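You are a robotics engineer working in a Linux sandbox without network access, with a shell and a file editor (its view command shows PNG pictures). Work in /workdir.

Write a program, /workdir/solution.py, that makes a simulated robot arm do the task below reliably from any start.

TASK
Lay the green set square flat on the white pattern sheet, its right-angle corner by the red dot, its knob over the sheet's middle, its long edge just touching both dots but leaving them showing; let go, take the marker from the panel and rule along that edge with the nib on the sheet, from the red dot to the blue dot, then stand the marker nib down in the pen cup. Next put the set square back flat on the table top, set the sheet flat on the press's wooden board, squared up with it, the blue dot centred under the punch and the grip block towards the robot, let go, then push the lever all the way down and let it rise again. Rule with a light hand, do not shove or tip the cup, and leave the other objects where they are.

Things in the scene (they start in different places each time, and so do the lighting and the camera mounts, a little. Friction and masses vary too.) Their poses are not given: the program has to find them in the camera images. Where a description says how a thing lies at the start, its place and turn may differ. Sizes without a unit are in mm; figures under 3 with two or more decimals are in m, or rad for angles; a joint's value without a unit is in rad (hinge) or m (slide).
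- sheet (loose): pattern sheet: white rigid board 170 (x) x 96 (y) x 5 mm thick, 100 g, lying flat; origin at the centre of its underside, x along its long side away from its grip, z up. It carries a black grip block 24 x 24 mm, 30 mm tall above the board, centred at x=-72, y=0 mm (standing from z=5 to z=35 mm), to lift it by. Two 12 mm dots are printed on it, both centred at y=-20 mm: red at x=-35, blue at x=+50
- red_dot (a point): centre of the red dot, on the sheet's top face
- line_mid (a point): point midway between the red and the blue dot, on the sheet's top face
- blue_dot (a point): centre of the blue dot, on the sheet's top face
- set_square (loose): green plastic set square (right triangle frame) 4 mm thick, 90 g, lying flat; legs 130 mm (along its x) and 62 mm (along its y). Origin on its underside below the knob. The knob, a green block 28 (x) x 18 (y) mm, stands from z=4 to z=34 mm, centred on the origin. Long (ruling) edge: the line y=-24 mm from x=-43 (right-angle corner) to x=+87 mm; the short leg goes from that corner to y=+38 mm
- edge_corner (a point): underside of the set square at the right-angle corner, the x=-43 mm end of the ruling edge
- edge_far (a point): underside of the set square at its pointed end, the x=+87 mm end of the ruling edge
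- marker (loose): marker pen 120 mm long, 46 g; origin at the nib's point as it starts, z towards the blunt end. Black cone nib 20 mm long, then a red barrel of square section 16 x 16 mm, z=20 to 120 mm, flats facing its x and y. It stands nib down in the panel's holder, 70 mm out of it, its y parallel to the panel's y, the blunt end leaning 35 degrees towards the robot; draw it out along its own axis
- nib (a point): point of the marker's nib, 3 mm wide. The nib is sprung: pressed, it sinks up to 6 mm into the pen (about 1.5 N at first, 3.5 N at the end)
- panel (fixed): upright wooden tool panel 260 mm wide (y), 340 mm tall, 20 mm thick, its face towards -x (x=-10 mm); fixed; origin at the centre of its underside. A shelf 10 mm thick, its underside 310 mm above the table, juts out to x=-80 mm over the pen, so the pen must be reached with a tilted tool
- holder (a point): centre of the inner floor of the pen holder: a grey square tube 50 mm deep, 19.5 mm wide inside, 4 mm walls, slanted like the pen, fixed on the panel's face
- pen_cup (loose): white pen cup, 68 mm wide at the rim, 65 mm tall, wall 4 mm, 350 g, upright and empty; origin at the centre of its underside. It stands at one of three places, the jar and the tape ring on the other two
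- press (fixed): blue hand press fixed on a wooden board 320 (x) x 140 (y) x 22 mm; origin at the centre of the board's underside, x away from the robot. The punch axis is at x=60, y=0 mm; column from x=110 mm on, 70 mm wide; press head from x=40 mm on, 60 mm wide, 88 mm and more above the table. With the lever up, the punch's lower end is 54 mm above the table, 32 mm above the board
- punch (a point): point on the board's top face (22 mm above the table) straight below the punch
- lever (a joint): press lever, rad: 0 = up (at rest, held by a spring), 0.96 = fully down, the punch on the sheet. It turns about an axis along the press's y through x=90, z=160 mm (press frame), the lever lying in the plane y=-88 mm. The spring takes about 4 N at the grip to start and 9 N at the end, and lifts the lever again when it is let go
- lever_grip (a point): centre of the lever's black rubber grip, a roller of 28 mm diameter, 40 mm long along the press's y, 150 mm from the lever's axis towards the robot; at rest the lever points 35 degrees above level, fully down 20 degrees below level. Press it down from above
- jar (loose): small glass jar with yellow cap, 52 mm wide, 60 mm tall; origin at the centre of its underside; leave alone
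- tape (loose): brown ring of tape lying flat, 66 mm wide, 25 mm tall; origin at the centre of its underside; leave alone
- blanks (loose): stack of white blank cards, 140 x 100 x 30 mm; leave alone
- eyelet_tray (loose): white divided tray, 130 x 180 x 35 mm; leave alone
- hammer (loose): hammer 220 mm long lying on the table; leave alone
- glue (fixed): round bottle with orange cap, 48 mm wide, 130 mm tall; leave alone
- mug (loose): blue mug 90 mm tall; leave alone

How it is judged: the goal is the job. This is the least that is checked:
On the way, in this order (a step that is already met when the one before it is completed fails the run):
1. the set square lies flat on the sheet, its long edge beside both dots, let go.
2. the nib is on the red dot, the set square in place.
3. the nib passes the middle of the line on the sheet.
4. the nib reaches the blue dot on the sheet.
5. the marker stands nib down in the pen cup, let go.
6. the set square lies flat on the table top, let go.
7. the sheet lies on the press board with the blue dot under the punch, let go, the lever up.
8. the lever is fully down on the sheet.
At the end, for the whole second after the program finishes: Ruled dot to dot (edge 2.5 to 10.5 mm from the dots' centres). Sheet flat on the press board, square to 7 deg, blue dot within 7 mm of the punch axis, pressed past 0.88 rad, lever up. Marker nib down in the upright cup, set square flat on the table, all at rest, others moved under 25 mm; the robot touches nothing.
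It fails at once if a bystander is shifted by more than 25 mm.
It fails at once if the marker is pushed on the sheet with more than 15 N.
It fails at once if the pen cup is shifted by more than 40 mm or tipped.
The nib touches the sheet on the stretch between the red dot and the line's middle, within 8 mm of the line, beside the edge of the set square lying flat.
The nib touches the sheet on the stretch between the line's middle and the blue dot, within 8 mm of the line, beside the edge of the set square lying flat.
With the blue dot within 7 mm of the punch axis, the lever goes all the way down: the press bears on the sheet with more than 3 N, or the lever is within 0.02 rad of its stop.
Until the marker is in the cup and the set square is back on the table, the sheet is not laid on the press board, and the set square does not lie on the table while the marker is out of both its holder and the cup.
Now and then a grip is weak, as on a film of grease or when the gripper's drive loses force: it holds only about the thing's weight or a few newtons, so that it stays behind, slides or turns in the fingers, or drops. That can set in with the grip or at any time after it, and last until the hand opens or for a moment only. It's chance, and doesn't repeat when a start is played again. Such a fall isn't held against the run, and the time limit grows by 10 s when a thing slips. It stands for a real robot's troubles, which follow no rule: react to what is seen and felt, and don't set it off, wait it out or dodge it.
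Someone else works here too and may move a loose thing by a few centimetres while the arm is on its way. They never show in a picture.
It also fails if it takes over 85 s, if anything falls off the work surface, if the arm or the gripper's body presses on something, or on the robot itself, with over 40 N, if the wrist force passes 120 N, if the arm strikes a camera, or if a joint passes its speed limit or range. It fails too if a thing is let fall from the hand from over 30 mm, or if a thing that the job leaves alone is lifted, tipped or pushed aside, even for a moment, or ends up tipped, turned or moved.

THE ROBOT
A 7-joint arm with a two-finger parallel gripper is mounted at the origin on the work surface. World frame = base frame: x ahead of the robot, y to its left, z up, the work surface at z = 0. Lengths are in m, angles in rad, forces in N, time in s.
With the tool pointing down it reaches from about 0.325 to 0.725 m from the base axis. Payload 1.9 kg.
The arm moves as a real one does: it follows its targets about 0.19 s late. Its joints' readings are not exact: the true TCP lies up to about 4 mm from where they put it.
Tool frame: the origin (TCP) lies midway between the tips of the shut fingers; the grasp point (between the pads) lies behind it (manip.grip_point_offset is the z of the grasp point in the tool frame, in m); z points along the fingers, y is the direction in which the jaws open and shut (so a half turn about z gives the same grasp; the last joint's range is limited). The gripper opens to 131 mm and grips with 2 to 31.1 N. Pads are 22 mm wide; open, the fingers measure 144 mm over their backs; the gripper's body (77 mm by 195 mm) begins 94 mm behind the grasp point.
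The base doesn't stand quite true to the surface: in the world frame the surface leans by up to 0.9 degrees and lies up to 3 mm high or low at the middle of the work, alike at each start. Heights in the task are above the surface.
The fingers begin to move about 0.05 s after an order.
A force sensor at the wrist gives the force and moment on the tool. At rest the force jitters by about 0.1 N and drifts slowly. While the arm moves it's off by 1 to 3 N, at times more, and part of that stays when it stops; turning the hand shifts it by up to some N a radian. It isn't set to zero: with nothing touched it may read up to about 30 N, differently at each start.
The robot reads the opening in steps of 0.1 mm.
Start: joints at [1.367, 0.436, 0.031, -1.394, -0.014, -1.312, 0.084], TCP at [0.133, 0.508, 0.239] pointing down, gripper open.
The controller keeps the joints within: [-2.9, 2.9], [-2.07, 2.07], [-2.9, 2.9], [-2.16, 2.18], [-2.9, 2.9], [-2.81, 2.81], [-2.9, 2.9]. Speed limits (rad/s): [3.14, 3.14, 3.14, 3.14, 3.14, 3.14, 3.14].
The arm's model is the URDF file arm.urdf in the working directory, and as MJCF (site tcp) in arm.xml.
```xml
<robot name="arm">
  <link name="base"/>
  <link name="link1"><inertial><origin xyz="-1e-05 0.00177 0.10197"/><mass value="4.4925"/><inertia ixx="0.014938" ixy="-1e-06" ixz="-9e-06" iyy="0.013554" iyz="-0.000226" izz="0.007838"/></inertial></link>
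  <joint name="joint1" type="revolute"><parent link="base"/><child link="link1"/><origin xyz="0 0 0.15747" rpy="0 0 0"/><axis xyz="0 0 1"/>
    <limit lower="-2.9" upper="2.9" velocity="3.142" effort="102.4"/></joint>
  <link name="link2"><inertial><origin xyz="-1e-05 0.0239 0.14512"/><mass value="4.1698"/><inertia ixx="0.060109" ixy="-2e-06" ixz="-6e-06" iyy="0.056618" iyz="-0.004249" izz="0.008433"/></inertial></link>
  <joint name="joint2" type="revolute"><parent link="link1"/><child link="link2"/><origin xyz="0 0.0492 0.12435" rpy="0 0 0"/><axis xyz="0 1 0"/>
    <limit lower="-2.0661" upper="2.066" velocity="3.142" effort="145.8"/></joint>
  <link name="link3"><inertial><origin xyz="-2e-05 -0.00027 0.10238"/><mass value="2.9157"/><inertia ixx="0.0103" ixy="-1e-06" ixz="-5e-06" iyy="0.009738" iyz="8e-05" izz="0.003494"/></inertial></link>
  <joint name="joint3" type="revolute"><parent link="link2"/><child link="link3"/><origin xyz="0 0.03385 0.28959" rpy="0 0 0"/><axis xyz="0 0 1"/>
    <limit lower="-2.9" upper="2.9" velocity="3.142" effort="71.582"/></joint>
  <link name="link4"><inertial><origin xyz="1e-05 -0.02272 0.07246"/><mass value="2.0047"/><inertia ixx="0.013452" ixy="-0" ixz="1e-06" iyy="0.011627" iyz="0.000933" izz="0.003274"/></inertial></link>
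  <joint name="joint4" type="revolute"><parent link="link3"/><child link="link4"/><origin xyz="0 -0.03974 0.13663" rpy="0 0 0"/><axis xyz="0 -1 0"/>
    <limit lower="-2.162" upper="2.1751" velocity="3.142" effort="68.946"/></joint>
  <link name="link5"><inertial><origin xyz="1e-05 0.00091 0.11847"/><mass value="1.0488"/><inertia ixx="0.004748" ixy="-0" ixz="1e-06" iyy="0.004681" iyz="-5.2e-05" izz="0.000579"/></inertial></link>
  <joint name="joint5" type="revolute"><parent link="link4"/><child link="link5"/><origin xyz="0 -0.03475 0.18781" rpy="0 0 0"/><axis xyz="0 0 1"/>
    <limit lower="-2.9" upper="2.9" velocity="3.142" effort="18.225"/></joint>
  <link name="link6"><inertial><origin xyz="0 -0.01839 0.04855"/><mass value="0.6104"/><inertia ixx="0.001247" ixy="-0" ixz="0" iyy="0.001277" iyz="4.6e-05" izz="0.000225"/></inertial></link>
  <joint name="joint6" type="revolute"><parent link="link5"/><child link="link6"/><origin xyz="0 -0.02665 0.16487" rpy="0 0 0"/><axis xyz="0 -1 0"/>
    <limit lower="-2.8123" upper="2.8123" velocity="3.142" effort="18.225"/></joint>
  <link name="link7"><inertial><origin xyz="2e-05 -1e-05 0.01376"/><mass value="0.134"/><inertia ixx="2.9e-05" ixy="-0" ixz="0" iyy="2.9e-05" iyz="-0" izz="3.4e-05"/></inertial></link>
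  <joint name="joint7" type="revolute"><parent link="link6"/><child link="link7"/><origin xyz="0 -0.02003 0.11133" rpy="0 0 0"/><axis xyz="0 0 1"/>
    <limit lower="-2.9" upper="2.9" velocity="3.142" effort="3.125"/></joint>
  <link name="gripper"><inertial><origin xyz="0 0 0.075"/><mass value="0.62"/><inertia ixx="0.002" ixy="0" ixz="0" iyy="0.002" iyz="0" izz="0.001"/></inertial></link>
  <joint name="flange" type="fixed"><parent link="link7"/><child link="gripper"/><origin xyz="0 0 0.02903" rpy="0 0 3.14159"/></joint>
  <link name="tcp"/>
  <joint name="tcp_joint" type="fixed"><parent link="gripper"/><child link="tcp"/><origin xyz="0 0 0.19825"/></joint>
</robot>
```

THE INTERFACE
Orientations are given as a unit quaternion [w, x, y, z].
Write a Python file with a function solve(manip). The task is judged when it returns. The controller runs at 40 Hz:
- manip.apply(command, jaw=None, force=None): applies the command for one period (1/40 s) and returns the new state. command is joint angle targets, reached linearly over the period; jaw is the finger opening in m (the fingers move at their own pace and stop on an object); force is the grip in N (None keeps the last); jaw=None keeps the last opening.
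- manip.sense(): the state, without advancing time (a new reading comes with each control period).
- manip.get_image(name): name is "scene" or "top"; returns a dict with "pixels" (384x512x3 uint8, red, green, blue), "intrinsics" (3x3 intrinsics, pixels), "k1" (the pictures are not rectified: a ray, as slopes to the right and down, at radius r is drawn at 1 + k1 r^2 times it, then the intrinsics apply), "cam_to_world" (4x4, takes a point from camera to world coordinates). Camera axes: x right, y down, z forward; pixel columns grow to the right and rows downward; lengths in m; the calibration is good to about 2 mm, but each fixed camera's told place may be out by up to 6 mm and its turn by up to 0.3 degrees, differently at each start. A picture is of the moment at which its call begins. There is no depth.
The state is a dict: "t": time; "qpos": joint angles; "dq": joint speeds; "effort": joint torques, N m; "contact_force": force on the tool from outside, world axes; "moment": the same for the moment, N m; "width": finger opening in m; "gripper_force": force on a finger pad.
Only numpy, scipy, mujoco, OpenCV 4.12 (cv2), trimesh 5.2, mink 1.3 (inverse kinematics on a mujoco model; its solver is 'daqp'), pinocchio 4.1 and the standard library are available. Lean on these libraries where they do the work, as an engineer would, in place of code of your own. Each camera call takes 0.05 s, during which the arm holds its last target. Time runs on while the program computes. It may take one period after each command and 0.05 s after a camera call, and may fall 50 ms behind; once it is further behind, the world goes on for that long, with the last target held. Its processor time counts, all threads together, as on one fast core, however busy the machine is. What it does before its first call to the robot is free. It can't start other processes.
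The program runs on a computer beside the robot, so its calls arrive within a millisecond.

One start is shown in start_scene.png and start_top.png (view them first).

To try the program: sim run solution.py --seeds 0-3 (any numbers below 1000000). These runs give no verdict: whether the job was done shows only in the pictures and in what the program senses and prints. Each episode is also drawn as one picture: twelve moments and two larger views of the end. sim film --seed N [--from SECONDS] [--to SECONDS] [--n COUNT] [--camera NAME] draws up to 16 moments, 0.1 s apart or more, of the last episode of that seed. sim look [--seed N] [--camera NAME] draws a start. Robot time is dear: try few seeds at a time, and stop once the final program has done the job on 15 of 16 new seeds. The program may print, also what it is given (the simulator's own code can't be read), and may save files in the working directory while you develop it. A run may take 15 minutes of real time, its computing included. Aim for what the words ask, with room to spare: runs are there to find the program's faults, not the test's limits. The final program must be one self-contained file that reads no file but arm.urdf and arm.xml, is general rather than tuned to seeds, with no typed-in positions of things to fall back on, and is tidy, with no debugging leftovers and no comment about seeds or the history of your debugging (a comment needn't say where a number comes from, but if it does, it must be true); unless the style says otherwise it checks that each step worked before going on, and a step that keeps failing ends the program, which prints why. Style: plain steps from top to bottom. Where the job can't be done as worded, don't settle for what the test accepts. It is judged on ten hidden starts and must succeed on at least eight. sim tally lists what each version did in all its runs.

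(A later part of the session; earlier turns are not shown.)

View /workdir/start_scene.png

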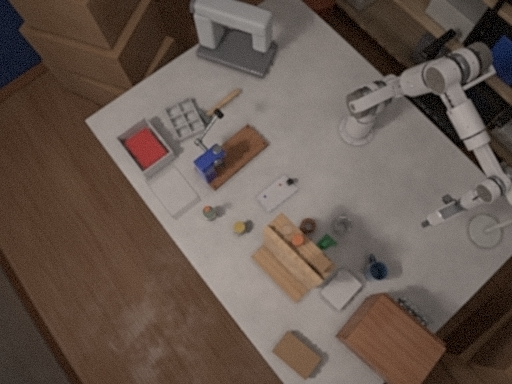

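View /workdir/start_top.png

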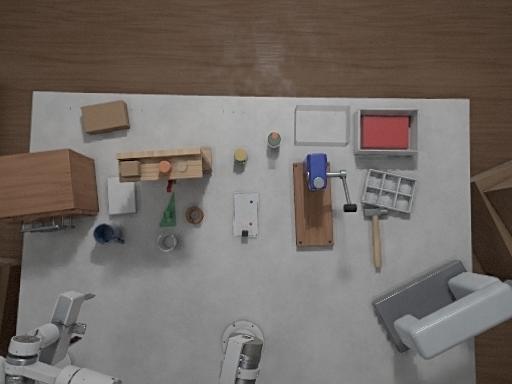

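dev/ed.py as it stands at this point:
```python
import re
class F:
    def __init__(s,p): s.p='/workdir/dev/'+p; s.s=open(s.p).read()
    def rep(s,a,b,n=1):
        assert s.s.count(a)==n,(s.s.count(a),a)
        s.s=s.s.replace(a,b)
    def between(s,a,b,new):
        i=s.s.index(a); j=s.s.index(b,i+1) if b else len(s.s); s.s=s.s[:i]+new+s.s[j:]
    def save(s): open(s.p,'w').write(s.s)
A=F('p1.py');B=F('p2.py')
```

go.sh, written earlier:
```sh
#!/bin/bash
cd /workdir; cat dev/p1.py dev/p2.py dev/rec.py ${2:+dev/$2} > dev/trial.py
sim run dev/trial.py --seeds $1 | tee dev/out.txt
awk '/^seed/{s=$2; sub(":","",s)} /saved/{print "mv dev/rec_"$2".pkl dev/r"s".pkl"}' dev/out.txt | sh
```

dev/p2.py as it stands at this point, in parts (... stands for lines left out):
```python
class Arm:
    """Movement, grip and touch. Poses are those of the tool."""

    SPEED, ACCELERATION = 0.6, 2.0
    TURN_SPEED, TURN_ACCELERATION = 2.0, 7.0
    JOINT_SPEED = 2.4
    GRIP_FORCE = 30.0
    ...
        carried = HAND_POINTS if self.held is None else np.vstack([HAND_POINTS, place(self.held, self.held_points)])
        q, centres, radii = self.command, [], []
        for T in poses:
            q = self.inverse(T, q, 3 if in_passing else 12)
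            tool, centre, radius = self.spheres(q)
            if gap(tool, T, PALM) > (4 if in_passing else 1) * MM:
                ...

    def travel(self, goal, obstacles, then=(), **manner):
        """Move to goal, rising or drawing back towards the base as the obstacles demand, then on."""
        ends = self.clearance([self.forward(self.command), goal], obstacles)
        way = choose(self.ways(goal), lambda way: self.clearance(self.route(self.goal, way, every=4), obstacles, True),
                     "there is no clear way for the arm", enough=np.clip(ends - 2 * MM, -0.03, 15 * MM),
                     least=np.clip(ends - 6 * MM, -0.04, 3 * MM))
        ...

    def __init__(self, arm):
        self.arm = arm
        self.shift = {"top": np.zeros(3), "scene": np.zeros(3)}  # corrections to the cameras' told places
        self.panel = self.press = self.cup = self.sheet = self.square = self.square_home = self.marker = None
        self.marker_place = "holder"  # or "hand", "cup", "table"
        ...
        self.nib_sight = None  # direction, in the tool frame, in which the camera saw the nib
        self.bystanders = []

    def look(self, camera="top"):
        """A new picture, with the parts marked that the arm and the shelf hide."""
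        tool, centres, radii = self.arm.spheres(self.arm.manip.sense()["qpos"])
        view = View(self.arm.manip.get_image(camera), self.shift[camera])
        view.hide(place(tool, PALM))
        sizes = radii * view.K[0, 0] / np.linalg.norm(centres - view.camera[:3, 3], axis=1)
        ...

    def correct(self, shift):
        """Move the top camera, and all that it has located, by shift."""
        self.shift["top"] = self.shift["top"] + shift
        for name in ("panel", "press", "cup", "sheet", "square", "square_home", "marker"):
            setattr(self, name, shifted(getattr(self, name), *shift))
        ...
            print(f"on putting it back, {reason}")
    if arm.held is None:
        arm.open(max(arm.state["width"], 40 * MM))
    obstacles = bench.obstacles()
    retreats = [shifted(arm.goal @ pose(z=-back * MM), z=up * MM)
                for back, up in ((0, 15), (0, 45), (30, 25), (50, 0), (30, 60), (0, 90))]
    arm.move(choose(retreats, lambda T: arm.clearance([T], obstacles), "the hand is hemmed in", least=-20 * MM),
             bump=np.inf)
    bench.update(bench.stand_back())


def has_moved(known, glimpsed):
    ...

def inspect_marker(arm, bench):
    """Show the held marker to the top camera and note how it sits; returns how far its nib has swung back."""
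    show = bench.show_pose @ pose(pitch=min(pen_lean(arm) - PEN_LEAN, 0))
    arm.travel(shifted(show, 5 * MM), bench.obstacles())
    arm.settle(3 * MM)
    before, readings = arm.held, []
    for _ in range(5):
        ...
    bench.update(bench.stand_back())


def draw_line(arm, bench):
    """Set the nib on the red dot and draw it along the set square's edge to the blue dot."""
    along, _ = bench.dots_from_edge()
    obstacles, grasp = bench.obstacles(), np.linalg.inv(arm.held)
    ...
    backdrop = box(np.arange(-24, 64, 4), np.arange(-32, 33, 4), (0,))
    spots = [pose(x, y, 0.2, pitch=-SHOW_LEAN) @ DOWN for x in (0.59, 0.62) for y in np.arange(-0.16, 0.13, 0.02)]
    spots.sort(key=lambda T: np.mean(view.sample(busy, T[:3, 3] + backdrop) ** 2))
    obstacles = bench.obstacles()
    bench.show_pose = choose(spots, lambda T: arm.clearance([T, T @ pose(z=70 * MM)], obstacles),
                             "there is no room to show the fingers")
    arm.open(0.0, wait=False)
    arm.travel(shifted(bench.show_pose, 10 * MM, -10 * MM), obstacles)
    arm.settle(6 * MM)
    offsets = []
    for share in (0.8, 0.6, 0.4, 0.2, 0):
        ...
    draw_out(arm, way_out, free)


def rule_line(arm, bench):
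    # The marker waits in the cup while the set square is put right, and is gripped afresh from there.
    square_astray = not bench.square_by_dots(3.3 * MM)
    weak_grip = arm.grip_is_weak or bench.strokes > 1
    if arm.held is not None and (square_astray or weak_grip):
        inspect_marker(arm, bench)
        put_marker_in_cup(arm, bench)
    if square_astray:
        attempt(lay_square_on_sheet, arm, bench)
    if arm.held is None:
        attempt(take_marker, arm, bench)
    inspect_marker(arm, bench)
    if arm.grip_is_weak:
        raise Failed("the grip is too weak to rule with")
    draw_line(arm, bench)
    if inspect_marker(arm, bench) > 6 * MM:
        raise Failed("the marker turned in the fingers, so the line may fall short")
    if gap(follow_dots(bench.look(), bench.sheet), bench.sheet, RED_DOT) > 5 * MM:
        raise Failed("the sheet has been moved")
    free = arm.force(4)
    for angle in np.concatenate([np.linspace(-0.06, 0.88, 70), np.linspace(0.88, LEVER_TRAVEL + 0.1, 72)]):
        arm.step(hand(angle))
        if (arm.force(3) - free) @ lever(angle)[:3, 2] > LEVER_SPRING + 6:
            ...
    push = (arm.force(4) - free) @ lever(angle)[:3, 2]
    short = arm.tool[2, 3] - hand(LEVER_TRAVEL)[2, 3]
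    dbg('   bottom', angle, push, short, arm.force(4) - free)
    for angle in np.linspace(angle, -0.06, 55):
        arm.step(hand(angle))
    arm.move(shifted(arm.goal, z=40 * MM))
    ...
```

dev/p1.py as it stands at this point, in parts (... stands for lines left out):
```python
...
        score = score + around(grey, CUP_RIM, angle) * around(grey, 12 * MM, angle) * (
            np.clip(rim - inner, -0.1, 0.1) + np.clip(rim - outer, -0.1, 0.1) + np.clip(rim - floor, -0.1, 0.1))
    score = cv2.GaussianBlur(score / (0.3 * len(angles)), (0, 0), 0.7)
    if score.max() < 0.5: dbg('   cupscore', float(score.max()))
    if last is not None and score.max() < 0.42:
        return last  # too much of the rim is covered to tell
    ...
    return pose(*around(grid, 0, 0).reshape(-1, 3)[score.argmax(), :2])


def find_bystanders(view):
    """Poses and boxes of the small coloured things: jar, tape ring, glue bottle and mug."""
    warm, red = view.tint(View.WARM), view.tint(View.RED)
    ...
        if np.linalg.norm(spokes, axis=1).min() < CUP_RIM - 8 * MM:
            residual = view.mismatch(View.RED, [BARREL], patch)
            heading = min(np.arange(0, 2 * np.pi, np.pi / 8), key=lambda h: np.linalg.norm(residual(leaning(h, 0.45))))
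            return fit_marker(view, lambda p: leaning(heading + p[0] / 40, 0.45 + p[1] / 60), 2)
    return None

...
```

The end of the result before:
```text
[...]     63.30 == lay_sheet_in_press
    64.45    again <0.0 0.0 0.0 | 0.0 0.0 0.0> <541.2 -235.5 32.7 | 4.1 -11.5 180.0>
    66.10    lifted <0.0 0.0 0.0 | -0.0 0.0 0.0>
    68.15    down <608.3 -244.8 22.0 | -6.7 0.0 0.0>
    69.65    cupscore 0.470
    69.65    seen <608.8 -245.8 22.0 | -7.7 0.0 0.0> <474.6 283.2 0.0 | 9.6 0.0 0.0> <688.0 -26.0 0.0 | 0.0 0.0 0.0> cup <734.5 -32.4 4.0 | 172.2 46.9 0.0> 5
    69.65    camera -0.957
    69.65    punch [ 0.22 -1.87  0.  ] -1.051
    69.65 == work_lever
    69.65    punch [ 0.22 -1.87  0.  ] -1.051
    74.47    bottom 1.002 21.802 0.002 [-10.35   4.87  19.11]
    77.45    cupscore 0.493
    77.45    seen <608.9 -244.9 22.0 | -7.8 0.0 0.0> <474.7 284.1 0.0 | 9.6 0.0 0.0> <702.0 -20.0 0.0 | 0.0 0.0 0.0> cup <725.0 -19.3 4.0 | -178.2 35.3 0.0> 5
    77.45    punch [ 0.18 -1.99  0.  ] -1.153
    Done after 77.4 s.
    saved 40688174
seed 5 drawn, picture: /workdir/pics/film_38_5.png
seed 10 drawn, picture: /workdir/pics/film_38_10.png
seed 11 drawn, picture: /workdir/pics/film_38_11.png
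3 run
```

```bash
cd /workdir/dev; python3 - <<'E'
from ed import *
B.rep("        ends = self.clearance([self.forward(self.command), goal], obstacles)\n","""        at_start, at_goal = (self.clearance([T], obstacles) for T in (self.forward(self.command), goal))
        if at_goal < -5 * MM:
            raise Failed("there is no room for the arm where it has to go")
        ends = min(at_start, at_goal)
""")
B.rep("3 if in_passing else 12","3 if in_passing else 14")
B.rep("    show = bench.show_pose @ pose(pitch=min(pen_lean(arm) - PEN_LEAN, 0))\n    arm.travel(shifted(show, 5 * MM), bench.obstacles())\n","""    obstacles = bench.obstacles()
    slanted = bench.show_pose @ pose(pitch=min(pen_lean(arm) - PEN_LEAN, 0))
    show = choose((shifted(slanted, y=y) for y in (0, -0.04, 0.04, -0.08, 0.08, -0.16)),
                  lambda T: arm.clearance([shifted(T, 5 * MM)], obstacles), "there is no room to show the marker",
                  enough=8 * MM)
    arm.travel(shifted(show, 5 * MM), obstacles)
""")
B.between("def rule_line","    draw_line(arm, bench)\n    if",'''def rule_line(arm, bench):
    if arm.held is None:
        attempt(take_marker, arm, bench)
    inspect_marker(arm, bench)
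    square_astray = not bench.square_by_dots(3.3 * MM)
    if square_astray or arm.grip_is_weak or bench.strokes > 1:
        # The marker waits in the cup while things are put right, and is gripped afresh from there.
        put_marker_in_cup(arm, bench)
        if square_astray:
            attempt(lay_square_on_sheet, arm, bench)
        attempt(take_marker, arm, bench)
        inspect_marker(arm, bench)
''')
A.between("    if score.max() < 0.5: dbg","def find_bystanders",'''    centres = around(grid, 0, 0)[..., :2]
    if last is not None:
        # The marker or the hand may cover much of the rim: it has moved only if it fits clearly better elsewhere.
        stayed = score[np.linalg.norm(centres - last[:2, 3], axis=-1) < 3 * MM].max()
        if score.max() < max(stayed + 0.2, 0.45):
            return last
    elif score.max() < 0.42:
        raise Failed("the pen cup is not to be seen")
    return pose(*centres.reshape(-1, 2)[score.argmax()])


''')
A.rep("0.45 + p[1] / 60), 2)","min(0.45 + p[1] / 60, 0.6)), 2)")
B.rep("SPEED, ACCELERATION = 0.6, 2.0","SPEED, ACCELERATION = 0.7, 2.3");B.rep("= 2.0, 7.0","= 2.2, 8.0")
B.rep("pace=0.22","pace=0.24")
B.rep("np.linspace(-0.06, 0.88, 70), np.linspace(0.88, LEVER_TRAVEL + 0.1, 72)","np.linspace(-0.06, 0.9, 64), np.linspace(0.9, LEVER_TRAVEL + 0.1, 60)");B.rep("-0.06, 55)","-0.06, 48)")
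A.save();B.save()
E
cat > build.py <<'E'
import re
s=open('/workdir/dev/p1.py').read()+open('/workdir/dev/p2.py').read()
drop=re.compile(r"^\s*(dbg\(|bench.look\('scene'\)|fs = \[\]|fs.append|bench.square_by_dots\(1\))")
s=''.join(l for l in s.splitlines(True) if not drop.match(l))
for a,b in (('{"top": np.zeros(3), "scene": np.zeros(3)}  # corrections to the cameras\' told places','np.zeros(3)  # correction to the top camera\'s told place'),('def look(self, camera="top")','def look(self)'),('get_image(camera), self.shift[camera]','get_image("top"), self.shift'),('self.shift["top"] = self.shift["top"] + shift','self.shift = self.shift + shift')):
    assert a in s,a; s=s.replace(a,b)
open('/workdir/solution.py','w').write(s)
E
python3 build.py; python3 kin.py nominal 240|cut -c1-250;python3 kin.py cup 60|tail -1;python3 kin.py fall 60|tail -1; ./go.sh 0,10,13 x2.py | grep -vE "give|tips"; cat ../solution.py | sed -n '/^# -* the arm/,$p'
```

```text
165 lay_square_on_sheet/take_square cup<536 188 0 | 0 0 0> panel<672 261 0 | 4 0 0> sheet<476 48 0 | 14 0 0> at<590 -20 200 | 0 -43 180> mk<570 254 210 | -176 -55 -180>
Counter({'ok': 239, 'lay_square_on_sheet/take_square': 1}) [36.1   38.375 42.375]
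Counter({'ok': 54, 'rule_line/attempt/take_marker/choose_marker_grasp': 6}) [45.7   48.    53.025]
Counter({'ok': 30, 'rule_line/attempt/take_marker/shift_fallen_marker/choose_marker_grasp': 12, 'rule_line/attempt/take_marker/shift_fallen_marker': 9, 'rule_line/attempt/take_marker/choose_marker_grasp': 6, 'rule_line/draw_line': 2, 'rule_line/attempt/take_marker/shift_fallen_marker/travel': 1}) [43.45  51.075 55.3  ]
seed 0: ran (54.32 s, 0.22 s of it while the program computed)
  peaks (forces smoothed over 0.04 s; joint_speed as a share of its limit): {'wrist_N': 23.53, 'joint_speed': 0.65}
  printed:
    0.00 == survey
    0.10    seen <528.4 -53.6 0.0 | 8.9 0.0 0.0> <557.3 280.6 0.0 | -4.3 0.0 0.0> <360.0 286.0 0.0 | 0.0 0.0 0.0> holder <658.0 255.6 111.7 | 5.2 -35.0 0.0> 3
    0.10 == match_camera_to_arm
    2.77 == lay_square_on_sheet
    4.22    again <3.1 -1.0 0.0 | -0.0 0.0 0.0> <559.6 278.5 10.9 | -4.2 -14.3 180.0>
    9.18    misplaced [ 0.12 -0.79 -0.  ]
    10.48    down <526.2 -44.2 5.9 | 8.7 0.0 0.0>
    11.93    seen <527.9 -55.3 0.0 | 8.7 0.0 0.0> <524.7 -45.0 5.0 | 9.2 0.0 0.0> <359.5 284.2 0.0 | 0.0 0.0 0.0> holder <657.7 253.7 111.7 | 5.2 -35.0 0.0> 3
    11.93    camera -0.531
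    11.93    dots [-33.61  51.39] [6.41 7.07]
    11.93 == take_marker
    11.93    grasp <612.2 250.2 180.8 | 5.2 -46.5 180.0> <-102.8 -0.7 210.0 | 0.0 -35.0 -0.0>
    15.98 == rule_line
    17.91    inhand <0.8 0.0 -0.1 | 0.0 -0.4 -0.0> [0.82 0.36 0.7  2.18 1.17]
    17.91    dots [-33.61  51.39] [6.41 7.07]
    19.01    again <0.5 -0.2 0.0 | 0.0 0.0 0.0> <496.6 -78.9 87.8 | 9.2 -11.5 180.0>
    20.58    nib <495.4 -79.2 5.2 | 9.2 -0.5 -0.0>
    23.31    load 1.929 2.841
    25.01    inhand <0.4 -0.0 0.6 | -0.0 -0.5 0.0> [ 0.36 -1.04  0.86  1.11 -0.92]
    25.01 == stand_marker_in_cup
    26.73    cup <0.0 0.0 0.0 | 0.0 0.0 0.0> <354.3 298.4 83.7 | 32.6 -10.2 165.4>
    30.03    cupfloor <362.7 279.6 5.1 | 30.0 -0.0 -14.3>
    31.41    seen <527.8 -54.8 0.0 | 8.7 0.0 0.0> <524.6 -44.4 5.0 | 9.1 0.0 0.0> <359.4 284.7 0.0 | 0.0 0.0 0.0> cup <371.0 266.7 4.0 | 122.7 34.4 0.0> 3
    31.41    dots [-33.53  51.47] [6.54 7.04]
    31.41 == return_square_to_table
    32.56    again <0.9 -0.2 0.0 | -0.0 0.0 0.0> <527.4 -44.0 15.9 | 9.1 -14.3 180.0>
    37.85    down <556.7 279.3 -0.8 | -4.3 0.0 0.0>
    39.42    seen <528.1 -54.8 0.0 | 8.6 0.0 0.0> <560.1 277.2 0.0 | -4.2 0.0 0.0> <359.4 284.7 0.0 | 0.0 0.0 0.0> cup <370.9 266.6 4.0 | 122.4 34.4 0.0> 3
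    39.42 == lay_sheet_in_press
    40.50    again <0.4 -0.0 0.0 | 0.0 0.0 0.0> <459.2 -65.2 10.7 | 8.6 -11.5 180.0>
    42.30    lifted <-0.5 -0.2 0.0 | 0.0 0.0 -0.0>
    44.88    down <526.0 -221.5 22.6 | 6.1 0.0 0.0>
    46.20    seen <525.5 -220.0 22.0 | 5.9 0.0 0.0> <560.2 277.1 0.0 | -4.1 0.0 0.0> <359.4 284.7 0.0 | 0.0 0.0 0.0> cup <370.9 266.6 4.0 | 122.3 34.4 0.0> 4
    46.20    camera 1.569
    46.20    punch [-0.36  1.39  0.  ] -0.204
    46.20 == work_lever
    46.20    punch [-0.36  1.39  0.  ] -0.204
    50.50    bottom 0.989 22.787 0.002 [-9.88  4.39 20.8 ]
    52.95    seen <525.6 -221.6 22.0 | 5.8 0.0 0.0> <560.3 275.7 0.0 | -4.2 0.0 0.0> <359.6 283.2 0.0 | 0.0 0.0 0.0> cup <371.1 265.1 4.0 | 122.4 34.4 0.0> 4
    52.95    punch [-0.42  1.3   0.  ] -0.270
    Done after 52.9 s.
    saved 41726745
seed 10: ran (41.5 s)
  peaks (forces smoothed over 0.04 s; joint_speed as a share of its limit): {'wrist_N': 8.18, 'joint_speed': 0.63}
  printed:
    0.00 == survey
    0.10    seen <540.6 -51.0 0.0 | 9.3 0.0 0.0> <452.1 256.9 0.0 | -6.6 0.0 0.0> <350.0 286.0 0.0 | 0.0 0.0 0.0> holder <640.5 256.0 111.7 | 7.0 -35.0 0.0> 4
    0.10 == match_camera_to_arm
    2.50 == lay_square_on_sheet
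    3.62    again <1.8 -0.4 0.0 | -0.0 0.0 0.0> <460.5 256.5 10.9 | -7.0 -14.3 180.0>
    8.43    misplaced [-0.04  0.24  0.  ]
    8.43    down <542.9 -40.2 5.5 | 9.3 0.0 0.0>
    9.90    seen <544.6 -50.4 0.0 | 9.3 0.0 0.0> <540.0 -39.9 5.0 | 9.8 0.0 0.0> <354.0 286.4 0.0 | 0.0 0.0 0.0> holder <644.2 256.6 111.7 | 7.0 -35.0 0.0> 4
    9.90    camera 0.780
    9.90    dots [-32.46  52.53] [6.86 7.71]
    9.90 == take_marker
    9.90    grasp <599.1 250.2 180.8 | 7.0 -46.5 180.0> <-105.5 0.9 210.0 | 0.0 -35.0 -0.0>
    12.72    PADFORCE 16.9
    12.75    PADFORCE 8.6
    13.3 s, take_marker: the grip is too weak to carry the marker
    14.55    seen <544.7 -51.2 0.0 | 9.3 0.0 0.0> <539.8 -40.8 5.0 | 9.8 0.0 0.0> <354.1 285.7 0.0 | 0.0 0.0 0.0> holder <642.4 249.5 111.7 | 7.0 -35.0 0.0> 4
    14.55 == take_marker
    14.55    grasp <597.2 243.9 180.8 | 7.0 -46.5 180.0> <-108.2 -5.1 210.0 | 0.0 -35.0 -0.0>
    18.30 == rule_line
    19.02 FAULT marker
    19.3 s, rule_line: the marker is not to be made out in the hand
    19.4 s, rule_line: it slipped out of the fingers
    20.80    seen <544.7 -51.2 0.0 | 9.3 0.0 0.0> <540.0 -40.8 5.0 | 9.6 0.0 0.0> <354.1 285.7 0.0 | 0.0 0.0 0.0> table <661.7 20.9 8.0 | 157.7 90.0 0.0> 4
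    20.80 == rule_line
    20.80 == take_marker
    20.80    grasp <582.6 53.4 9.2 | -22.3 -47.0 180.0> <-152.8 -175.5 8.0 | -29.4 -90.0 0.0>
    25.15    PADFORCE 16.8
    25.18    PADFORCE 7.1
    25.20    PADFORCE 3.0
    25.7 s, take_marker: the grip is too weak to carry the marker
    27.30    seen <544.7 -51.2 0.0 | 9.3 0.0 0.0> <540.1 -40.9 5.0 | 10.1 0.0 0.0> <354.1 285.7 0.0 | 0.0 0.0 0.0> table <660.9 18.9 8.0 | 157.0 90.0 0.0> 4
    27.30 == take_marker
    27.30    grasp <582.2 52.4 9.2 | -23.0 -47.0 180.0> <-153.1 -176.1 8.0 | -30.1 -90.0 0.0>
    34.5 s, rule_line: the marker is not to be made out in the hand
    35.83    seen <544.7 -51.2 0.0 | 9.3 0.0 0.0> <540.1 -40.7 5.0 | 9.6 0.0 0.0> <354.1 285.7 0.0 | 0.0 0.0 0.0> hand <660.9 18.9 8.0 | 157.0 90.0 0.0> 4
    35.83 == rule_line
    37.4 s, rule_line: the marker is not to be made out in the hand
    38.70    seen <544.7 -51.2 0.0 | 9.3 0.0 0.0> <540.1 -40.7 5.0 | 9.7 0.0 0.0> <354.1 285.7 0.0 | 0.0 0.0 0.0> hand <660.9 18.9 8.0 | 157.0 90.0 0.0> 4
    38.70 == rule_line
    40.1 s, rule_line: the marker is not to be made out in the hand
    Stopped: rule_line failed 5 times, last because the marker is not to be made out in the hand.
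    saved 43672514
seed 13: ran (59.07 s, 0.07 s of it while the program computed)
  peaks (forces smoothed over 0.04 s; joint_speed as a share of its limit): {'wrist_N': 22.68, 'joint_speed': 0.72}; upsets: ['set_square was moved 32 mm at 1.3 s']
  printed:
    0.00 == survey
    0.10    seen <538.7 -65.1 0.0 | 9.5 0.0 0.0> <480.2 325.9 0.0 | 5.1 0.0 0.0> <302.0 338.0 0.0 | 0.0 0.0 0.0> holder <641.2 291.9 111.7 | -3.9 -35.0 0.0> 4
    0.10 == match_camera_to_arm
    2.92 == lay_square_on_sheet
    4.72    again <3.5 -0.7 0.0 | 0.0 0.0 0.0> <463.3 296.2 10.9 | 4.8 -14.3 180.0>
    9.18    misplaced [ 0.29 -1.75 -0.  ]
    10.40    down <534.6 -56.3 5.7 | 9.5 0.0 0.0>
    11.85    seen <536.6 -68.3 0.0 | 9.5 0.0 0.0> <535.6 -58.3 5.0 | 10.9 0.0 0.0> <300.0 334.9 0.0 | 0.0 0.0 0.0> holder <639.0 288.7 111.7 | -3.9 -35.0 0.0> 4
    11.85    camera -2.203
    11.85    dots [-36.37  48.61] [5.07 7.2 ]
    11.85 == take_marker
    11.85    grasp <593.2 294.0 180.8 | -3.9 -46.5 180.0> <-102.5 -2.2 210.0 | -0.0 -35.0 0.0>
    16.12 == rule_line
    18.38    inhand <3.0 -0.0 -1.1 | 0.0 -1.2 -0.0> [3.04 3.78 2.24 2.94 3.65]
    18.38    dots [-36.37  48.61] [5.07 7.2 ]
    19.48    again <3.5 -0.8 0.0 | -0.0 0.0 0.0> <503.4 -92.4 88.9 | 10.9 -11.5 180.0>
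    21.05    nib <504.4 -92.3 5.2 | 10.9 -1.2 -0.0>
    23.77    load 1.658 2.632
    25.48    inhand <-0.7 0.0 0.2 | 0.0 0.3 -0.0> [-0.67 -2.16  0.24 -0.13 -3.68]
    25.48 == stand_marker_in_cup
    27.57    cup <0.0 0.0 0.0 | 0.0 0.0 0.0> <313.4 329.1 84.8 | -30.0 3.8 180.0>
    30.85    cupfloor <294.5 340.1 4.0 | -30.0 14.3 0.0>
    32.35    seen <536.3 -66.1 0.0 | 9.5 0.0 0.0> <535.1 -56.0 5.0 | 10.9 0.0 0.0> <299.6 337.0 0.0 | 0.0 0.0 0.0> cup <280.2 346.1 4.0 | -25.1 34.4 0.0> 4
    32.35    dots [-36.24  48.74] [5.34 7.42]
    32.35 == return_square_to_table
    33.50    again <2.8 -0.6 0.0 | -0.0 0.0 0.0> <537.9 -55.4 15.9 | 10.9 -14.3 180.0>
    37.95    down <477.8 325.0 -0.6 | 5.1 0.0 0.0>
    39.48    seen <536.6 -66.3 0.0 | 9.5 0.0 0.0> <479.4 324.3 0.0 | 5.4 0.0 0.0> <299.6 337.0 0.0 | 0.0 0.0 0.0> cup <280.2 346.1 4.0 | -25.0 34.4 -0.0> 4
    39.48 == lay_sheet_in_press
    40.58    again <0.2 -0.2 0.0 | 0.0 0.0 0.0> <467.9 -77.8 10.7 | 9.5 -11.5 180.0>
    41.75    PADFORCE 16.9
    41.77    PADFORCE 7.1
    41.80    PADFORCE 3.1
    42.2 s, lay_sheet_in_press: it slipped out of the fingers
    43.55    seen <535.9 -64.3 0.0 | 10.2 0.0 0.0> <479.4 324.2 0.0 | 5.4 0.0 0.0> <299.6 337.0 0.0 | 0.0 0.0 0.0> cup <280.3 346.2 4.0 | -25.2 34.4 0.0> 4
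    43.55 == lay_sheet_in_press
    44.58    again <0.4 -0.2 0.0 | -0.0 0.0 0.0> <467.2 -76.6 10.7 | 10.2 -11.5 180.0>
    46.38    lifted <-0.1 0.6 0.0 | -0.0 0.0 -0.0>
    49.02    down <604.9 -237.1 22.4 | -3.5 0.0 0.0>
    50.48    seen <605.5 -236.2 22.0 | -4.1 0.0 0.0> <479.5 324.3 0.0 | 5.4 0.0 0.0> <299.6 337.0 0.0 | 0.0 0.0 0.0> cup <280.2 346.1 4.0 | -25.2 34.4 -0.0> 5
    50.48    camera 0.885
    50.48    punch [0.37 0.38 0.  ] -0.580
    50.48 == work_lever
    50.48    punch [0.37 0.38 0.  ] -0.580
    54.92    bottom 1.003 22.102 0.002 [-10.75   5.06  19.35]
    57.70    seen <605.4 -237.1 22.0 | -4.1 0.0 0.0> <479.5 323.4 0.0 | 5.5 0.0 0.0> <299.6 336.2 0.0 | 0.0 0.0 0.0> cup <280.2 345.2 4.0 | -25.0 34.4 -0.0> 5
    57.70    punch [0.25 0.34 0.  ] -0.625
    Done after 57.6 s.
    saved 43418743
seed 0 drawn, picture: /workdir/pics/film_41_0.png
seed 10 drawn, picture: /workdir/pics/film_41_10.png
seed 13 drawn, picture: /workdir/pics/film_41_13.png
3 run
# ---------------------------------------------------------------- the arm

DOWN = pose(roll=np.pi)
HAND_POINTS = np.vstack([box((-25, 0, 25), np.linspace(-98, 98, 11), (-105, -135, -165)),
                         box((-11, 11), (-28, 0, 28), (0, -35, -70)),
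                         box((-55,), (-14, 14), (-135, -165, -195))])


class Arm:
    """Movement, grip and touch. Poses are those of the tool."""

    SPEED, ACCELERATION = 0.7, 2.3
    TURN_SPEED, TURN_ACCELERATION = 2.2, 8.0
    JOINT_SPEED = 2.4
    GRIP_FORCE = 30.0
    BUMP_FORCE = 30.0

    def __init__(self, manip):
        self.manip = manip
        self.model = mujoco.MjModel.from_xml_path("arm.xml")
        self.model.jnt_range[3, 1] = -0.35  # keep the elbow from straightening
        self.model.jnt_range[4] = -1.2, 1.2  # and the wrist from flipping over
        self.joints = mink.Configuration(self.model)
        self.reach = mink.FrameTask("tcp", "site", position_cost=1.0, orientation_cost=0.5)
        self.posture = mink.PostureTask(self.model, cost=[0, 0, 0.005, 0, 0.008, 0, 0])
        self.posture.set_target(np.zeros(7))
        self.limits = [mink.ConfigurationLimit(self.model, min_distance_from_limits=0.02)]
        self.state = manip.sense()
        self.command = np.array(self.state["qpos"])
        self.goal = self.forward(self.command)
        self.forces = [self.state["contact_force"]]
        self.held = None  # pose of the held thing in the tool frame
        self.held_width, self.held_points = 0.0, None
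        self.gripped_at = None  # the tool's pose when it took hold

    def forward(self, q):
        self.joints.update(q)
        return self.joints.get_transform_frame_to_world("tcp", "site").as_matrix()

    def inverse(self, T, q, rounds):
        self.joints.update(q)
        self.reach.set_target(mink.SE3.from_matrix(T))
        for _ in range(rounds):
            step = mink.solve_ik(self.joints, [self.reach, self.posture], 1.0, "daqp", 1e-4, limits=self.limits)
            self.joints.integrate_inplace(step, 0.4 / max(0.4, abs(step).max()))
        return self.joints.q.copy()

    @property
    def tool(self):
        return self.forward(self.state["qpos"])

    def force(self, readings=1):
        return np.mean(self.forces[-readings:], axis=0)

    @property
    def grip_is_weak(self):
        return self.state["gripper_force"] < 0.85 * self.GRIP_FORCE

    def grasp_pose(self, thing, point, lean):
        """The tool's pose that has point between the pads and leans back towards the thing's -x."""
        return thing @ pose(*point, pitch=-lean) @ DOWN @ pose(z=-self.manip.grip_point_offset)

    def spheres(self, q):
        """The tool's pose, and centres and radii of spheres that wrap the arm from hand to shoulder."""
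        tool = self.forward(q)
        shoulder, elbow, wrist = (self.joints.data.body(f"link{k}") for k in (2, 4, 6))
        axis = wrist.xmat.reshape(3, 3)[:, 1]
        limbs = [(place(tool, (0, 0, -0.17)), place(tool, (0, 0, -0.34)), 0.038, 7),
                 (wrist.xpos, wrist.xpos + 0.045 * axis, 0.045, 3),
                 (wrist.xpos + 0.027 * axis, elbow.xpos, 0.055, 9),
                 (elbow.xpos, shoulder.xpos, 0.095, 6)]
        return (tool, np.vstack([np.linspace(a, b, n) for a, b, _, n in limbs]),
                np.concatenate([[radius] * n for _, _, radius, n in limbs]))

    def route(self, start, waypoints, pace=1.0, every=1):
        """Poses, one for every so many periods, along straight stretches with rounded corners."""
        stretches, end, last = [], 0.0, 0.0
        for A, B in zip([start, *waypoints], waypoints):
            shift = B[:3, 3] - A[:3, 3]
            turn = Rotation.from_matrix(B[:3, :3] @ A[:3, :3].T).as_rotvec()
            swing = np.arctan2(B[1, 3], B[0, 3]) - np.arctan2(A[1, 3], A[0, 3])
            length, angle = np.linalg.norm(shift), max(abs(swing), np.linalg.norm(turn - (0, 0, swing)))
            if length + angle > 1e-5 or not stretches:
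                time = max(1.875 * length / self.SPEED, np.sqrt(5.8 * length / self.ACCELERATION), 0.1,
                           1.875 * angle / self.TURN_SPEED, np.sqrt(5.8 * angle / self.TURN_ACCELERATION)) / pace
                begin = end - 0.5 * min(time, last)
                stretches.append((begin, time, shift, turn))
                end, last = begin + time, time
        clock = np.linspace(0, end, int(np.ceil(end / PERIOD / every)) + 1)[1:, None]
        poses = np.tile(start, (len(clock), 1, 1))
        for begin, time, shift, turn in stretches:
            u = np.clip((clock - begin) / time, 0, 1)
            share = u ** 3 * (10 - 15 * u + 6 * u ** 2)
            poses[:, :3, 3] += share * shift
            poses[:, :3, :3] = Rotation.from_rotvec(share * turn).as_matrix() @ poses[:, :3, :3]
        return poses

    def clearance(self, poses, obstacles, in_passing=False):
        """Least distance of arm, hand and held thing from the obstacles; -1 if a pose is out of reach."""
        carried = HAND_POINTS if self.held is None else np.vstack([HAND_POINTS, place(self.held, self.held_points)])
< truncated lines 251-669 >
... np.pi / 2, 52)) ** 3:
        push = arm.force(2) - free
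        if np.linalg.norm(push) > 25:
            arm.halt()
            arm.open(40 * MM)
            raise Failed("the marker is stuck")
        if arm.grip_is_weak and 0.05 < share < 0.3:
            arm.move(start)
            arm.settle(2 * MM)
            arm.open(40 * MM)
            raise Failed("the grip is too weak to carry the marker")
        push -= axis * (push @ axis)
        give += 0.03 * MM * (push - np.clip(push, -1.5, 1.5))
        arm.step(shifted(start, *share * way_out + give))


def pen_lean(arm):
    """How far the hand leans back from the held marker's axis."""
    return np.arctan2(arm.held[0, 2], -arm.held[2, 2])


def inspect_marker(arm, bench):
    """Show the held marker to the top camera and note how it sits; returns how far its nib has swung back."""
    obstacles = bench.obstacles()
    slanted = bench.show_pose @ pose(pitch=min(pen_lean(arm) - PEN_LEAN, 0))
    show = choose((shifted(slanted, y=y) for y in (0, -0.04, 0.04, -0.08, 0.08, -0.16)),
                  lambda T: arm.clearance([shifted(T, 5 * MM)], obstacles), "there is no room to show the marker",
                  enough=8 * MM)
    arm.travel(shifted(show, 5 * MM), obstacles)
    arm.settle(3 * MM)
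    before, readings = arm.held, []
    for _ in range(5):
        arm.step(show)
        tool, view = arm.tool, bench.look()
        readings.append(relative(tool, find_marker_in_hand(view, tool @ before, BARREL_GRIP + (0, 0, 6 * MM))))
    arm.held = sorted(readings, key=lambda T: T[0, 3])[2]
    bench.nib_sight = (arm.held[:3, 3] - relative(tool, view.camera)[:3, 3]) * (1, 0, 1)
    return -relative(before, arm.held)[0, 3]


def put_marker_in_cup(arm, bench):
    """Lower the held marker into the cup, lean it towards the rim and let go."""
    obstacles, grasp = bench.obstacles(), np.linalg.inv(arm.held)
    over_sheet = [(bench.sheet, box((-135, 30), (-115, 125), (0, 200)))]

    def awkwardness(heading):
        """It should lean clear of the hand's work over the sheet, and where it can be taken again."""
        end, wrist = place(bench.cup @ pose(yaw=heading), [(0.047, 0, 0.105), (0.2, 0, 0.33)])
        return (abs(np.hypot(*wrist[:2]) - 0.5) + (distance(end[None], over_sheet) < 0)
                + 0.5 * (distance(wrist[None], obstacles) < 0.08))

    options = []
    for slant, heading in itertools.product((0, 0.2), sorted(np.radians(range(0, 360, 30)), key=awkwardness)):
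        floor = bench.cup @ pose(z=CUP_FLOOR, yaw=heading)
        ways = [[floor @ stance @ pose(yaw=quarter * np.pi / 2) @ grasp
                 for stance in (pose(z=85 * MM, pitch=slant), pose(-6 * MM, pitch=0.25))] for quarter in range(4)]
        options += sorted(ways, key=lambda way: abs(yaw_of(way[0] @ DOWN)))[:3]
    above, rest = choose(options, lambda way: arm.clearance([*way, shifted(way[1], z=55 * MM)], bench.obstacles("cup")),
                         "there is no room for the hand at the cup", enough=12 * MM)
    rest = shifted(rest, z=max(CUP_HEIGHT + 16 * MM - rest[2, 3], 0))  # the fingers stay above the rim
    short_of_it = (pose(*above[:3, 3] - (back, 0, 0), pitch=-PEN_LEAN) @ DOWN for back in (0.07, 0.1, 0.14, 0.04))
    arm.travel(choose(short_of_it, lambda T: arm.clearance([T], obstacles), "there is no room by the cup"), obstacles)
    arm.settle(10 * MM)
    cup = find_cup(bench.look(), bench.press, bench.cup)
    if gap(cup, bench.cup, ORIGIN) > 8 * MM:
        raise Failed("the cup has been moved")
    arm.travel(above, obstacles)
    arm.settle(8 * MM)
    arm.move(shifted(above, z=-35 * MM), shifted(rest, z=16 * MM), pace=0.6, bump=7.0)
    with contextlib.suppress(Failed):  # a marker that slides in the fingers meets the floor unfelt
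        arm.touch_down(rest, 1.0, 8 * MM)
    arm.open(34 * MM)
    arm.move(shifted(rest, z=55 * MM))
    bench.marker, bench.marker_place = rest @ np.linalg.inv(grasp), "cup"
    bench.update(bench.stand_back())


def draw_line(arm, bench):
    """Set the nib on the red dot and draw it along the set square's edge to the blue dot."""
    along, _ = bench.dots_from_edge()
    obstacles, grasp = bench.obstacles(), np.linalg.inv(arm.held)
    slant = np.clip(PEN_LEAN - pen_lean(arm), -0.25, 0.3)
    strokes = [[bench.square @ pose(x, RULING_EDGE - NIB_FROM_EDGE, pitch=change - slant) @ grasp
                for x in along + (-1 * MM, 1.5 * MM)] for change in (0, 0.1, 0.2, -0.1, 0.3)]
    start, end = choose(strokes, lambda ends: arm.clearance([shifted(T, z=-8 * MM) for T in ends], obstacles),
                        "there is no room for the hand over the sheet")
    arm.travel(shifted(start, z=55 * MM), obstacles, then=[shifted(start, z=20 * MM)])
    arm.settle(3 * MM)
    square = follow_square(bench.look(), bench.square)
    if has_moved(bench.square, square):
        raise Failed("the set square has been moved")
    bench.strokes += 1
    free = arm.touch_down(start, 1.0, 14 * MM)
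    surplus = arm.goal[2, 3] - start[2, 3]
    if abs(surplus) > 5 * MM:
        # The picture fixed only the line of sight to the nib; the touch tells where on that line it is.
        sight = arm.goal[:3, :3] @ bench.nib_sight
        error = -surplus * sight / sight[2]
        arm.held = relative(arm.goal, shifted(arm.goal @ arm.held, *error))
        start, end = shifted(start, *-error), shifted(end, *-error)
        arm.move(shifted(arm.goal, z=7 * MM), shifted(start, z=7 * MM), pace=0.6)
        free = arm.touch_down(start, 1.0, 5 * MM)
    height = arm.goal[2, 3] - start[2, 3] - NIB_SINK
    arm.move(shifted(start, z=height))
    arm.wait(0.25)
    end = shifted(end, z=height)
    for T in [*arm.route(arm.goal, [end], pace=0.24), *[end] * 14]:
        arm.step(T)
        if not 0.7 < arm.force(6)[2] - free < 7.0:
            arm.halt()
            raise Failed(f"the nib's load changed to {arm.force(6)[2] - free:.1f} N")
    arm.move(shifted(end, z=55 * MM))


# ---------------------------------------------------------------- the steps

def survey(arm, bench):
    """Find everything while the arm is still out of the way."""
    bench.press, bench.panel = find_fixtures(View(arm.manip.get_image("top")))
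    bench.update(bench.look())
    bench.square_home = bench.square


def match_camera_to_arm(arm, bench):
    """Show the shut fingers to the top camera, against a plain background, and remove its offset."""
    view = bench.look()
    view.hide(place(bench.sheet @ SQUARE_ON_SHEET, SQUARE_CORNERS))
    busy = (cv2.morphologyEx(np.log(view.light + 0.05), cv2.MORPH_GRADIENT, None)
            + abs(view.tint(View.WARM)) + 0.5 * view.hidden)
    backdrop = box(np.arange(-24, 64, 4), np.arange(-32, 33, 4), (0,))
    spots = [pose(x, y, 0.2, pitch=-SHOW_LEAN) @ DOWN for x in (0.59, 0.62) for y in np.arange(-0.16, 0.13, 0.02)]
    spots.sort(key=lambda T: np.mean(view.sample(busy, T[:3, 3] + backdrop) ** 2))
    obstacles = bench.obstacles()
    bench.show_pose = choose(spots, lambda T: arm.clearance([T, T @ pose(z=70 * MM)], obstacles),
                             "there is no room to show the fingers")
    arm.open(0.0, wait=False)
    arm.travel(shifted(bench.show_pose, 10 * MM, -10 * MM), obstacles)
    arm.settle(6 * MM)
    offsets = []
    for share in (0.8, 0.6, 0.4, 0.2, 0):
        arm.step(shifted(bench.show_pose, share * 10 * MM, -share * 10 * MM))
        offsets.append(find_fingertips(bench.look(), arm.tool))
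    offsets = np.array([offset for offset in offsets if offset is not None])
    if len(offsets) < 3 or np.median(abs(offsets - np.median(offsets, axis=0)), axis=0).max() > 1.5 * MM:
        raise Failed("the fingertips are not to be made out")
    bench.correct(-np.median(offsets, axis=0))
    bench.locate_square(bench.look())


def lay_square_on_sheet(arm, bench):
    def off_the_line():
        seen = follow_square(bench.look(), target)
        return target[:3, 1] * relative(target, seen)[1, 3]

    take_square(arm, bench, [bench.sheet @ SQUARE_ON_SHEET])
    view = bench.look()
    if view.sees(place(bench.sheet, SHEET_POINTS)).all():
        bench.locate_sheet(view)
    target = bench.sheet @ SQUARE_ON_SHEET
    laid = set_down(arm, carry_square(arm, bench, target), off_the_line)
    bench.square = target
    bench.update(bench.stand_back())
    # The jaws centred the knob, so where the edge shows tells the camera's sideways error here.
    error = relative(laid, bench.square)[1, 3]
    if abs(error) < 7 * MM:
        bench.correct(-error * target[:3, 1])
    if not bench.square_by_dots(2.2 * MM):
        raise Failed("the set square's edge does not touch both dots")


def take_marker(arm, bench):
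    """Take the marker from its holder or, after a slip, from the cup or from where it fell."""
    try:
        marker, grasp, way_out = choose_marker_grasp(arm, bench, [bench.marker])
    except Failed:
        if bench.marker_place != "table":
            raise
        shift_fallen_marker(arm, bench)
        marker, grasp, way_out = choose_marker_grasp(arm, bench, [bench.marker])
    if bench.marker_place == "table":
        grip_lying_marker(arm, bench, marker, grasp)
        free = arm.force(4)
    else:
        arm.open(42 * MM, wait=False)
        arm.travel(shifted(grasp, *0.8 * way_out), bench.obstacles())
        arm.move(grasp, pace=0.6, bump=10.0)
        arm.settle(1 * MM)
        free = arm.force(4)
        arm.grip(marker, BARREL_WIDTH, MARKER_AXIS)
    bench.marker_place, bench.strokes = "hand", 0
    draw_out(arm, way_out, free)


def rule_line(arm, bench):
    if arm.held is None:
        attempt(take_marker, arm, bench)
    inspect_marker(arm, bench)
    square_astray = not bench.square_by_dots(3.3 * MM)
    if square_astray or arm.grip_is_weak or bench.strokes > 1:
        # The marker waits in the cup while things are put right, and is gripped afresh from there.
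        put_marker_in_cup(arm, bench)
        if square_astray:
            attempt(lay_square_on_sheet, arm, bench)
        attempt(take_marker, arm, bench)
        inspect_marker(arm, bench)
    draw_line(arm, bench)
    if inspect_marker(arm, bench) > 6 * MM:
        raise Failed("the marker turned in the fingers, so the line may fall short")


def stand_marker_in_cup(arm, bench):
    if bench.marker_place == "cup":
        return
    if arm.held is None:
        attempt(take_marker, arm, bench)
    if gap(arm.goal, bench.show_pose, ORIGIN) > 1 * MM:  # unless it has just been inspected
        inspect_marker(arm, bench)
    put_marker_in_cup(arm, bench)
    if bench.marker_place != "cup":
        raise Failed("the marker is not in the cup")


def return_square_to_table(arm, bench):
    """Lay the set square on the free patch of table nearest to where it came from."""
    occupied = bench.obstacles("square") + [(bench.sheet, SHEET_POINTS)]
    offsets = sorted(box(range(-90, 61, 30), range(-150, 31, 30), (0,)), key=np.linalg.norm)
    spots = (shifted(bench.square_home, *offset) for offset in offsets)
    target = take_square(arm, bench, (T for T in spots if distance(place(T, SQUARE_POINTS), occupied) > 12 * MM))
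    set_down(arm, carry_square(arm, bench, target))
    bench.square = target
    bench.update(bench.stand_back())
    if distance(place(bench.square, SQUARE_POINTS), occupied) < 3 * MM:
        raise Failed("the set square does not lie free on the table")


def lay_sheet_in_press(arm, bench):
    target = bench.press @ SHEET_ON_PRESS
    obstacles = bench.obstacles("sheet")
    lean = choose((0.2, 0.1, 0.0, -0.1, -0.2),
                  lambda lean: arm.clearance([shifted(arm.grasp_pose(T, BLOCK, lean), -4 * MM, 0, 6 * MM)
                                              for T in (bench.sheet, target)], obstacles),
                  "there is no room for the hand", enough=8 * MM)
    reach_for(arm, bench, bench.sheet, arm.grasp_pose(bench.sheet, BLOCK, lean), BLOCK_WIDTH, follow_dots)
    arm.grip(bench.sheet, BLOCK_WIDTH, SHEET_POINTS)
    rest = target @ np.linalg.inv(arm.held)
    carry = shifted(rest, z=13 * MM)
    arm.move(shifted(arm.goal, z=carry[2, 3] - arm.goal[2, 3]), pace=0.6)
    arm.settle(3 * MM)
    level = arm.tool @ arm.held
    seen = follow_dots(bench.look(), level)
    if gap(level, seen, BLUE_DOT) > 4 * MM or arm.grip_is_weak:
        raise Failed("the sheet does not sit firm and level in the fingers")
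    arm.travel(carry, obstacles, pace=0.6, bump=9.0)
    laid = set_down(arm, rest)
    bench.sheet = target
    bench.update(bench.stand_back())
    error = relative(laid, bench.sheet)[1, 3]
    if abs(error) < 7 * MM:
        bench.correct(-error * target[:3, 1])
    if not bench.sheet_under_punch(3.5 * MM):
        raise Failed("the blue dot is not centred under the punch")


def work_lever(arm, bench):
    """Push the lever's grip down along its arc with shut fingers until the punch bears, and follow it up."""
    def lever(angle):
        return bench.press @ LEVER @ pose(pitch=-angle)

    def hand(angle):
        return pose(*place(lever(angle), LEVER_GRIP) + (0, 0, ROLLER_RADIUS), yaw_of(bench.press)) @ DOWN

    if not bench.sheet_under_punch(4.5 * MM):
        attempt(lay_sheet_in_press, arm, bench)
    arm.open(0.0, wait=False)
    arm.travel(shifted(hand(0), z=30 * MM), bench.obstacles(), then=[hand(-0.06)])
    arm.settle(2 * MM)
    if gap(follow_dots(bench.look(), bench.sheet), bench.sheet, RED_DOT) > 5 * MM:
        raise Failed("the sheet has been moved")
    free = arm.force(4)
    for angle in np.concatenate([np.linspace(-0.06, 0.9, 64), np.linspace(0.9, LEVER_TRAVEL + 0.1, 60)]):
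        arm.step(hand(angle))
        if (arm.force(3) - free) @ lever(angle)[:3, 2] > LEVER_SPRING + 6:
            break
    arm.wait(0.35)
    push = (arm.force(4) - free) @ lever(angle)[:3, 2]
    short = arm.tool[2, 3] - hand(LEVER_TRAVEL)[2, 3]
    for angle in np.linspace(angle, -0.06, 48):
        arm.step(hand(angle))
    arm.move(shifted(arm.goal, z=40 * MM))
    if push < LEVER_SPRING + 4 or abs(short) > 9 * MM:
        raise Failed(f"the lever took {push:.0f} N, {short / MM:.0f} mm above its stop")
    view = bench.stand_back()
    bench.update(view)
    if view.sample(view.light, place(lever(0), LEVER_GRIP)) > 0.5:
        raise Failed("the lever has not risen")
    if not bench.sheet_under_punch(4.5 * MM):
        raise Failed("the sheet has shifted under the punch")


def solve(manip):
    arm = Arm(manip)
    bench = Bench(arm)
    try:
        attempt(survey, arm, bench)
        attempt(match_camera_to_arm, arm, bench)
        attempt(lay_square_on_sheet, arm, bench)
        attempt(take_marker, arm, bench)
        attempt(rule_line, arm, bench)
        attempt(stand_marker_in_cup, arm, bench)
        attempt(return_square_to_table, arm, bench)
        attempt(lay_sheet_in_press, arm, bench)
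        attempt(work_lever, arm, bench)
    except GaveUp as reason:
        print(f"Stopped: {reason}.")
    else:
        print(f"Done after {arm.state['t']:.1f} s.")
```

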